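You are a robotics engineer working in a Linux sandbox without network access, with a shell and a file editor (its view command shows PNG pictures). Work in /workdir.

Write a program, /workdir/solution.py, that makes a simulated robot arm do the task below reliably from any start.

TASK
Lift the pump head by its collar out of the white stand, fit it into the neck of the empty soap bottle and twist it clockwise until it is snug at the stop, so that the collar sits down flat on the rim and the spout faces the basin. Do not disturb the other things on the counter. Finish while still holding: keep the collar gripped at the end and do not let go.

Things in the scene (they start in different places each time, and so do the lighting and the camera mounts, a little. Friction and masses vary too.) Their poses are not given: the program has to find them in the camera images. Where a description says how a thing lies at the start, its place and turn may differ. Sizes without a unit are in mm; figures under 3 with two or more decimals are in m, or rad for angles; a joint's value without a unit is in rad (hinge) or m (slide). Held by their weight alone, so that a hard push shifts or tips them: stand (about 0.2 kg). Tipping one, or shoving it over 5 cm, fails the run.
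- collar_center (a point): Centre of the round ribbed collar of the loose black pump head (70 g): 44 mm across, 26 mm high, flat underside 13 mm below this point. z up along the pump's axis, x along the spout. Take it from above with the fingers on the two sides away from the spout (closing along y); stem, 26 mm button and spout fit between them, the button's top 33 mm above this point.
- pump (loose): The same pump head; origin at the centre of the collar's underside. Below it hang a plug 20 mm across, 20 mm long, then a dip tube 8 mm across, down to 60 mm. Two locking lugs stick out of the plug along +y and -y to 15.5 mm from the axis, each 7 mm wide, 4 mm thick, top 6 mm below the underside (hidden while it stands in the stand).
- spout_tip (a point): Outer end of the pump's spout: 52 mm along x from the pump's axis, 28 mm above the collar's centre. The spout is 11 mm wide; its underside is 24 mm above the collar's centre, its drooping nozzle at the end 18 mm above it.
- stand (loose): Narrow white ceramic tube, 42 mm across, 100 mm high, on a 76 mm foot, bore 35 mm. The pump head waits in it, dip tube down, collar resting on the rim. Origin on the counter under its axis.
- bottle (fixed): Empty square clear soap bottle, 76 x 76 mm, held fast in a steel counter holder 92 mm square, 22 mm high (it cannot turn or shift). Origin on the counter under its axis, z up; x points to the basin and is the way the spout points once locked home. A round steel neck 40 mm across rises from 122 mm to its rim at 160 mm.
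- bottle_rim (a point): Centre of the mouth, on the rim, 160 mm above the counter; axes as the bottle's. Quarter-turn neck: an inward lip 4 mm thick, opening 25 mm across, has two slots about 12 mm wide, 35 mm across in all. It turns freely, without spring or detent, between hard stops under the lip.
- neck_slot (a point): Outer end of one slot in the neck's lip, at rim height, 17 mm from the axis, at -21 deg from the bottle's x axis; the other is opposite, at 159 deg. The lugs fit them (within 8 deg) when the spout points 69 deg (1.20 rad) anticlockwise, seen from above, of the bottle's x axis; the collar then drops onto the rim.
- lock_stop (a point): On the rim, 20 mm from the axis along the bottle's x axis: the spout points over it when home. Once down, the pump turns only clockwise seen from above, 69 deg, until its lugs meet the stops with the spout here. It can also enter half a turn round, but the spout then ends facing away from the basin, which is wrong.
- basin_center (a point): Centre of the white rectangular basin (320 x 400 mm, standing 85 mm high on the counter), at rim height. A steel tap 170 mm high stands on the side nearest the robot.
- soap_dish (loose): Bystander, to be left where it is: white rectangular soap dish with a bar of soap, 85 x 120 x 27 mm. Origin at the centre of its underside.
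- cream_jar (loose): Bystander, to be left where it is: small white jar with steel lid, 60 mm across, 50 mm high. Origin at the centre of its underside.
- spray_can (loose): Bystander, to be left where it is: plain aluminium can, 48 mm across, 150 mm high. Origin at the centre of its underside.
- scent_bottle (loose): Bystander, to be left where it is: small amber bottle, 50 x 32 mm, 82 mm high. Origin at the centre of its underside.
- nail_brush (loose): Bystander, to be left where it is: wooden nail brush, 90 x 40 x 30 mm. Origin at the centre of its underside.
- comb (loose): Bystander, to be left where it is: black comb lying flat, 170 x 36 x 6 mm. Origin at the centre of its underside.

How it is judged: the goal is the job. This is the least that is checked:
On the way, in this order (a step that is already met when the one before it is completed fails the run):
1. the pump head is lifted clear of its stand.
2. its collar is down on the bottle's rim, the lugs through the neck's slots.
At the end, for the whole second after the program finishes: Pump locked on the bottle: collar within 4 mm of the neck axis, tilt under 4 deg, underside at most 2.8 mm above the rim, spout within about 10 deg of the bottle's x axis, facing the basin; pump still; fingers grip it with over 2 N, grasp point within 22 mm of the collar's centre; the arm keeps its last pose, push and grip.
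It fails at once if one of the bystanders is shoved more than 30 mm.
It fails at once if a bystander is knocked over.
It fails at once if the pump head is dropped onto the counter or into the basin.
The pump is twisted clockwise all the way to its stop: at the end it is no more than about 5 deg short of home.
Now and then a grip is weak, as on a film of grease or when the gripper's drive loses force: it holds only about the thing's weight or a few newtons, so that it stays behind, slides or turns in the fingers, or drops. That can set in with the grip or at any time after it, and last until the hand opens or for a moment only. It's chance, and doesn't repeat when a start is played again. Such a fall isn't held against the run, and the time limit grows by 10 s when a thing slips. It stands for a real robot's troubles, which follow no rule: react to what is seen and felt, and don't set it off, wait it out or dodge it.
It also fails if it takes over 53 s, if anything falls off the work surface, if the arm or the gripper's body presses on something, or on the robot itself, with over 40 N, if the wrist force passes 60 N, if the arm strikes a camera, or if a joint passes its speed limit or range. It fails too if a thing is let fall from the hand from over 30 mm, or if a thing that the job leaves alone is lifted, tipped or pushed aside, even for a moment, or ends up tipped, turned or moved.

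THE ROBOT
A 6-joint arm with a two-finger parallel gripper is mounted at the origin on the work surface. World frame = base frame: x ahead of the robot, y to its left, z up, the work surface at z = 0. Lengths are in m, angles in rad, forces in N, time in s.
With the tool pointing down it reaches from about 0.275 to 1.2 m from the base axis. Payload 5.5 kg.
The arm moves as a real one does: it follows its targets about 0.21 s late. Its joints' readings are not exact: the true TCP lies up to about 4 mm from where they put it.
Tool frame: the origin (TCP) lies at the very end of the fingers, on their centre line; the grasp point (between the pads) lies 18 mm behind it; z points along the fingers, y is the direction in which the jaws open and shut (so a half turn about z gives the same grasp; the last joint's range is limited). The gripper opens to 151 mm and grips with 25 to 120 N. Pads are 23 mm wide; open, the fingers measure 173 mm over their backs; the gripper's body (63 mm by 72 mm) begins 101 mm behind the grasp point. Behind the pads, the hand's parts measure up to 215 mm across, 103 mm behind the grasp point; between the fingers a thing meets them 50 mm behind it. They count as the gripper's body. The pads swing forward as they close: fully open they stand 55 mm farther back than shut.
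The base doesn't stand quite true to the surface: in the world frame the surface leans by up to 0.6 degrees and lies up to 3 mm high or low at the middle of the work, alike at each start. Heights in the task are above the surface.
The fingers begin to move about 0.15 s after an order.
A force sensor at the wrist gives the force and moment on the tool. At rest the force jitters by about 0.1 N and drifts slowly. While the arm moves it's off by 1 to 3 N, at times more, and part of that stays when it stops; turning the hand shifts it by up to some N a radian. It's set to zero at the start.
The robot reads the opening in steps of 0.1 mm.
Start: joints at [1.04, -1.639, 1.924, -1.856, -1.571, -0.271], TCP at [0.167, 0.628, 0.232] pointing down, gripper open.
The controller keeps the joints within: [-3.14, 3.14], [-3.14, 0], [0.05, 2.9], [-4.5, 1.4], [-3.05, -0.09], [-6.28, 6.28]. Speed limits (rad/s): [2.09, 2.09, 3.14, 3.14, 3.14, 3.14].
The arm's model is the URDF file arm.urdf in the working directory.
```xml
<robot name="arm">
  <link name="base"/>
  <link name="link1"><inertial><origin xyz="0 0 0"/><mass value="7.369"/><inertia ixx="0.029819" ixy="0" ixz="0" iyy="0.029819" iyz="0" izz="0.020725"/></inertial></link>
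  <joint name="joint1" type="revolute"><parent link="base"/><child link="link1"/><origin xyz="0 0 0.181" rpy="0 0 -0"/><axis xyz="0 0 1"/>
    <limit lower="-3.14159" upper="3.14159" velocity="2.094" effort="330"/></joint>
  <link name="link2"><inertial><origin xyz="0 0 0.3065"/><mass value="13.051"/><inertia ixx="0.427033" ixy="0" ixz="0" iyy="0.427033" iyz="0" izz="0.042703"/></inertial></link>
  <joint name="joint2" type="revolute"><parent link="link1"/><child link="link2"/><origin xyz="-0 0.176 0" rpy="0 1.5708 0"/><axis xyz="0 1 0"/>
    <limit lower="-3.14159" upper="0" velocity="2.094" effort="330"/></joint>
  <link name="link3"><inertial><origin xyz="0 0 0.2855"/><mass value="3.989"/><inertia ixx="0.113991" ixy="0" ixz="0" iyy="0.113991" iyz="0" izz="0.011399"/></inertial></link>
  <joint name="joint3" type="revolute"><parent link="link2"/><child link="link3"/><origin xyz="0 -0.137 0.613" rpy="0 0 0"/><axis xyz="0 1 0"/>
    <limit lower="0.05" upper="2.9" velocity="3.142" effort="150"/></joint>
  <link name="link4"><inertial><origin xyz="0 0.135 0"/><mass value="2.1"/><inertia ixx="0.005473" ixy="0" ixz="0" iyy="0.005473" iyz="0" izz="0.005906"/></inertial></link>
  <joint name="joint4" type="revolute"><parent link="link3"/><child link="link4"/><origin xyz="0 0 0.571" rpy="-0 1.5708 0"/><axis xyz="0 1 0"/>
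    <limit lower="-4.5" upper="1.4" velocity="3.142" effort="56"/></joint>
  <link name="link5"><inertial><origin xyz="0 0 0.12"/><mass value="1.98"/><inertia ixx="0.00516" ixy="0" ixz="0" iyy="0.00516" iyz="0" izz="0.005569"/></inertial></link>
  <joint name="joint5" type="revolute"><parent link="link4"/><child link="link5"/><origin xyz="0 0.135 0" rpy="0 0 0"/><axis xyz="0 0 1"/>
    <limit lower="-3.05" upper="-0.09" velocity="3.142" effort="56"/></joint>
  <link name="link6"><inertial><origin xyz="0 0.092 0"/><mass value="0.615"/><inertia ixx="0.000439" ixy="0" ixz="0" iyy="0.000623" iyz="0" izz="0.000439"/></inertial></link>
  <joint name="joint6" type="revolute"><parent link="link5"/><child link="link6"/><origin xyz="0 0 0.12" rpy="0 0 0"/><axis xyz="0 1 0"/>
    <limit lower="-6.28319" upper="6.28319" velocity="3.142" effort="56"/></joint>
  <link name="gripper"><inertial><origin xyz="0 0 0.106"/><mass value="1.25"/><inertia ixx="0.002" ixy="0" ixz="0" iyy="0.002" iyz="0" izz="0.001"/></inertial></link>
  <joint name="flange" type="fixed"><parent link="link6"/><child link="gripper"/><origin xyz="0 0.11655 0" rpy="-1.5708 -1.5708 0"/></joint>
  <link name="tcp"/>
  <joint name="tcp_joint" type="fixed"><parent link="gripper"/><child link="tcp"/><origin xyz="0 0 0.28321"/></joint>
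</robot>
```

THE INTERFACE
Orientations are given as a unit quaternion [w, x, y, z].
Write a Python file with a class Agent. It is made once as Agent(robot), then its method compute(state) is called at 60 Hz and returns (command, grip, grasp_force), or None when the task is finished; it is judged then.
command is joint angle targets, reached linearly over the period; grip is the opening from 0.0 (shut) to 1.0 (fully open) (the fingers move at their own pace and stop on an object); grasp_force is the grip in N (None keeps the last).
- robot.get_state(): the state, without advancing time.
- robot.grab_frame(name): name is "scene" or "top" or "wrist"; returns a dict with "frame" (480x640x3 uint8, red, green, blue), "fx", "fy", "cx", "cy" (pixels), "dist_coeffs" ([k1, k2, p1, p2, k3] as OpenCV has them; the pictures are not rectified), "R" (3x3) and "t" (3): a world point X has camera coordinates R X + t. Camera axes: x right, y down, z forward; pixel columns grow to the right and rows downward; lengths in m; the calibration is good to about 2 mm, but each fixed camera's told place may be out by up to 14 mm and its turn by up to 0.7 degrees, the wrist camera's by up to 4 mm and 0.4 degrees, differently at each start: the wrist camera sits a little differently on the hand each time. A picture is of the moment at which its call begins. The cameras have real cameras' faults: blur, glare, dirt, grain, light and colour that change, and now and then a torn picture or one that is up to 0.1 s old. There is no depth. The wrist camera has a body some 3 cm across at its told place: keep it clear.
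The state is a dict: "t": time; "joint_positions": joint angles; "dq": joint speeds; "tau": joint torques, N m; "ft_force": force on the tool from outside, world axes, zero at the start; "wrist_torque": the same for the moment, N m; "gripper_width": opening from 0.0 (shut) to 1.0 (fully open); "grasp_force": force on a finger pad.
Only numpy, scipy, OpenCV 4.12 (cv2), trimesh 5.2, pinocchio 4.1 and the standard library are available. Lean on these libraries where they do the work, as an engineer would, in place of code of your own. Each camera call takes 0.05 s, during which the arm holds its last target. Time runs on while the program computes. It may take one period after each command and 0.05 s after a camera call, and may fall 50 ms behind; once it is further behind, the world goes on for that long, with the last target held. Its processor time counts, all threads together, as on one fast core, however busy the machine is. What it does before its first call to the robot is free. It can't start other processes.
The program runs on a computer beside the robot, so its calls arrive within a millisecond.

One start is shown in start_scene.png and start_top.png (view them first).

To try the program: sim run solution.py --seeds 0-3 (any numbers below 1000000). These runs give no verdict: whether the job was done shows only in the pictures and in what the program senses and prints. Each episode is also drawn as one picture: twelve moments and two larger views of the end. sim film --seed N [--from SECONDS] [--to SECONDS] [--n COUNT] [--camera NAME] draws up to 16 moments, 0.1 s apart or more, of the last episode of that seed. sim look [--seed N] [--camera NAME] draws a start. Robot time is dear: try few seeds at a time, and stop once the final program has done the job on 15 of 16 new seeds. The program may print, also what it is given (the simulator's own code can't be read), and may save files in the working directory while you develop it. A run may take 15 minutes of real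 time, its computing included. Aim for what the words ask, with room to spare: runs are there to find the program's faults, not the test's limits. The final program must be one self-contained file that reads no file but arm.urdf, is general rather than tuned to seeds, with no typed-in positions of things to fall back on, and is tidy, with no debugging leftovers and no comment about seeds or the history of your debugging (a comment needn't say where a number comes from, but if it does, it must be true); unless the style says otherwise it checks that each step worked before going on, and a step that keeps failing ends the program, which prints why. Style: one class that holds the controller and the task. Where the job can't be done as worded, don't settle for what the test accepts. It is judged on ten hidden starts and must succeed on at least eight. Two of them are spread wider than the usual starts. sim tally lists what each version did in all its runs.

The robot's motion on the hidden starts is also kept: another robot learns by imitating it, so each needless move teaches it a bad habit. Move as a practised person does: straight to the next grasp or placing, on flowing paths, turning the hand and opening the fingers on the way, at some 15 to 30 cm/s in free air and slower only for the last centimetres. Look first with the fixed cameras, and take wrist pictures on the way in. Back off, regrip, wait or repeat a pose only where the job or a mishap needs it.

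View /workdir/start_scene.png

View /workdir/start_top.png

```bash
cd /workdir; ls -la; sim --help; sim run --help; sim look --help; sim film --help; nproc; python3 -V; python3 -c "import cv2,pinocchio,scipy;print(cv2.__version__,scipy.__version__)"; python3 -c "import matplotlib"
```

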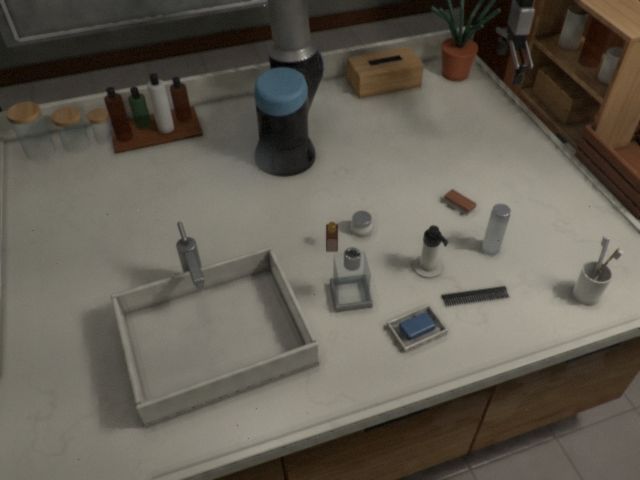

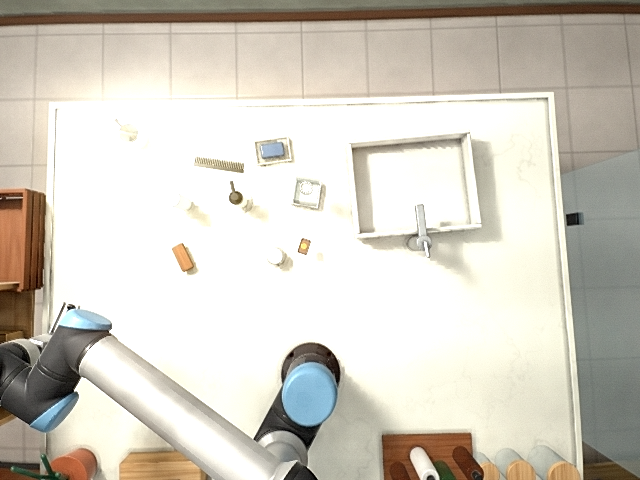

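```text
total 728
drwxr-xr-x  3 agent agent   4096 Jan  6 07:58 .
drwxr-xr-x 23 root  root    4096 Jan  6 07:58 ..
-rw-r--r--  1 agent agent   2863 Jan  1  1970 arm.urdf
drwxr-xr-x  2 agent agent   4096 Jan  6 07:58 pics
-rw-r--r--  1 agent agent 389961 Jan  1  1970 start_scene.png
-rw-r--r--  1 agent agent 333284 Jan  1  1970 start_top.png
usage: sim [-h] {run,look,film,tally} ...

positional arguments:
  {run,look,film,tally}

options:
  -h, --help            show this help message and exit
usage: sim run [-h] [--seeds SEEDS] [--film] program

positional arguments:
  program

options:
  -h, --help     show this help message and exit
  --seeds SEEDS
  --film
usage: sim look [-h] [--seed SEED] [--camera CAMERA]

options:
  -h, --help       show this help message and exit
  --seed SEED
  --camera CAMERA
usage: sim film [-h] [--seed SEED] [--from START] [--to STOP] [--n N]
                [--camera CAMERA]

options:
  -h, --help       show this help message and exit
  --seed SEED
  --from START
  --to STOP
  --n N
  --camera CAMERA
4
Python 3.13.15
4.12.0 1.16.1
Traceback (most recent call last):
  File "<string>", line 1, in <module>
    import matplotlib
ModuleNotFoundError: No module named 'matplotlib'
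```

```bash
cd /workdir; mkdir -p data dev; cat > dev/probe0.py <<'E'
import numpy as np, pickle, time, os
class Agent:
    def __init__(s, robot):
        s.r=robot
    def compute(s, st):
        d={n:s.r.grab_frame(n) for n in ("scene","top","wrist")}
        d['st']=st
        k=len([f for f in os.listdir('data') if f.startswith('s0_')])
        pickle.dump(d,open(f'data/s0_{time.time_ns()}.pkl','wb'))
        print(st)
        for n in ("scene","top","wrist"):
            f=d[n]; print(n,{k:v for k,v in f.items() if k!='frame'}, -np.array(f['R']).T@f['t'])
        return None
E
sim run dev/probe0.py --seeds 0-1; ls data pics; sim tally
```

```text
seed 0: ran (1.45 s)
  peaks (forces smoothed over 0.04 s; joint_speed as a share of its limit): {'wrist_N': 0.03, 'joint_speed': 0.0}
  printed:
    {'t': 0.0, 'joint_positions': array([ 1.03998995, -1.63870543,  1.92421931, -1.8562962 , -1.57080013,
           -0.27102645]), 'dq': array([ 0.00049732, -0.0002635 , -0.00138499, -0.00058637, -0.00128899,
            0.00010561]), 'tau': array([ 1.47772712e-01, -4.10666244e+01, -4.70823665e+01, -4.52098430e+00,
           -1.01060245e-02,  5.68232956e-03]), 'ft_force': array([0., 0., 0.]), 'wrist_torque': array([-3.81250857e-05, -5.36432136e-04,  3.24493378e-04]), 'grasp_force': 0.0, 'gripper_width': 0.9998938992042441}
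    scene {'fx': 608.8, 'fy': 608.8, 'cx': 334.7, 'cy': 249.9, 'dist_coeffs': array([-0.0148,  0.    ,  0.    ,  0.    ,  0.    ]), 'R': array([[ 0.35838378,  0.93348189,  0.01313879],
           [ 0.70694356, -0.26216514, -0.65688678],
           [-0.60974738,  0.24470595, -0.75387474]]), 't': array([-0.17641569, -0.2950237 ,  1.8895061 ])} [ 1.42391102 -0.37503746  1.23297164]
    top {'fx': 492.4, 'fy': 492.4, 'cx': 318.6, 'cy': 200.5, 'dist_coeffs': array([ 0.16, -0.22,  0.  ,  0.  ,  0.  ]), 'R': array([[-0.01302399, -0.99990195, -0.00514389],
           [-0.99366509,  0.01351669, -0.1115661 ],
           [ 0.11162469,  0.00365827, -0.9937437 ]]), 't': array([-0.02686048,  0.55698269,  1.61689829])} [ 0.37261865 -0.04030146  1.66878471]
    wrist {'fx': 333.73333333333335, 'fy': 338.46666666666664, 'cx': 319.5, 'cy': 239.5, 'dist_coeffs': array([-0.0428, -0.001 ,  0.    ,  0.    ,  0.    ]), 'R': array([[ 9.66411363e-01, -2.57000100e-01, -1.64559716e-04],
           [-2.40500394e-01, -9.04591989e-01,  3.51955811e-01],
           [-9.06015381e-02, -3.40094518e-01, -9.36016602e-01]]), 't': array([0.02201107, 0.53814634, 0.68860704])} [0.17054151 0.7266512  0.45514751]
seed 1: ran (1.45 s)
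  peaks (forces smoothed over 0.04 s; joint_speed as a share of its limit): {'wrist_N': 0.03, 'joint_speed': 0.0}
  printed:
    {'t': 0.0, 'joint_positions': array([ 1.04000222, -1.63869419,  1.9242022 , -1.85630841, -1.57079667,
           -0.270994  ]), 'dq': array([-0.00034423,  0.00032973, -0.0012055 , -0.00013054,  0.00105277,
            0.00116745]), 'tau': array([ 1.50789877e-01, -4.10848692e+01, -4.70754803e+01, -4.51891806e+00,
            5.26877729e-03,  1.30735589e-02]), 'ft_force': array([0., 0., 0.]), 'wrist_torque': array([0.00621755, 0.0041448 , 0.00234284]), 'grasp_force': 0.0, 'gripper_width': 0.9998938992042441}
    scene {'fx': 608.8, 'fy': 608.8, 'cx': 334.7, 'cy': 249.9, 'dist_coeffs': array([-0.0148,  0.    ,  0.    ,  0.    ,  0.    ]), 'R': array([[ 0.37736479,  0.9259164 ,  0.01657217],
           [ 0.69328287, -0.27059833, -0.66793369],
           [-0.61396635,  0.26354386, -0.74403626]]), 't': array([-0.19470657, -0.30540892,  1.86497495])} [ 1.43024205 -0.39386383  1.18684279]
    top {'fx': 492.4, 'fy': 492.4, 'cx': 318.6, 'cy': 200.5, 'dist_coeffs': array([ 0.16, -0.22,  0.  ,  0.  ,  0.  ]), 'R': array([[-0.01976929, -0.99969162, -0.01502784],
           [-0.99270848,  0.02141439, -0.11862246],
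           [ 0.1189077 ,  0.01257318, -0.9928257 ]]), 't': array([0.00534307, 0.54295392, 1.63073278])} [ 0.34519392 -0.0267891   1.68352024]
    wrist {'fx': 333.73333333333335, 'fy': 338.46666666666664, 'cx': 319.5, 'cy': 239.5, 'dist_coeffs': array([-0.0428, -0.001 ,  0.    ,  0.    ,  0.    ]), 'R': array([[ 9.66411363e-01, -2.57000100e-01, -1.64559716e-04],
           [-2.40500394e-01, -9.04591989e-01,  3.51955811e-01],
           [-9.06015381e-02, -3.40094518e-01, -9.36016602e-01]]), 't': array([0.02201136, 0.53814551, 0.68861042])} [0.17054134 0.72665167 0.45515097]
2 run
data:
s0_1799222410784507170.pkl
s0_1799222410804022127.pkl

pics:
version 1, dev/probe0.py: 2 runs, on seeds 0-1; peak wrist force 0 N, highest fall 0 mm, largest shift of a thing to be left alone 0 mm
The program as it stands hasn't run.
```

```bash
cd /workdir; sed -i '/print/d;/^        for n in/d' dev/probe0.py; sim run dev/probe0.py --seeds 2-11 | grep -v peaks; ls data pics; cd data; i=0; for f in $(ls s0_17*|sort); do mv $f init_$i.pkl; i=$((i+1)); done; cd ..
cat > dev/mont.py <<'E'
import pickle,cv2,numpy as np
for n in ('scene','top'):
    ims=[pickle.load(open(f'data/init_{i}.pkl','rb'))[n]['frame'][...,::-1] for i in range(12)]
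    cv2.imwrite(f'pics/m_{n}.png',np.vstack([np.hstack(ims[i*3:i*3+3]) for i in range(4)]))
cv2.imwrite('pics/w.png',pickle.load(open(f'data/init_0.pkl','rb'))['wrist']['frame'][...,::-1])
E
python3 dev/mont.py
```

```text
seed 2: ran (1.45 s)
seed 3: ran (1.45 s)
seed 4: ran (1.45 s)
seed 5: ran (1.45 s)
seed 6: ran (1.45 s)
seed 7: ran (1.45 s)
seed 8: ran (1.45 s)
seed 9: ran (1.45 s)
seed 10: ran (1.45 s)
seed 11: ran (1.45 s)
10 run
data:
s0_1799222410784507170.pkl
s0_1799222410804022127.pkl
s0_1799222429070565746.pkl
s0_1799222429151851318.pkl
s0_1799222429419860384.pkl
s0_1799222429805433414.pkl
s0_1799222438305961777.pkl
s0_1799222438988253166.pkl
s0_1799222439381797887.pkl
s0_1799222439696309918.pkl
s0_1799222446442898349.pkl
s0_1799222446942609113.pkl

pics:
```

View /workdir/pics/m_scene.png

View /workdir/pics/m_top.png

View /workdir/pics/w.png

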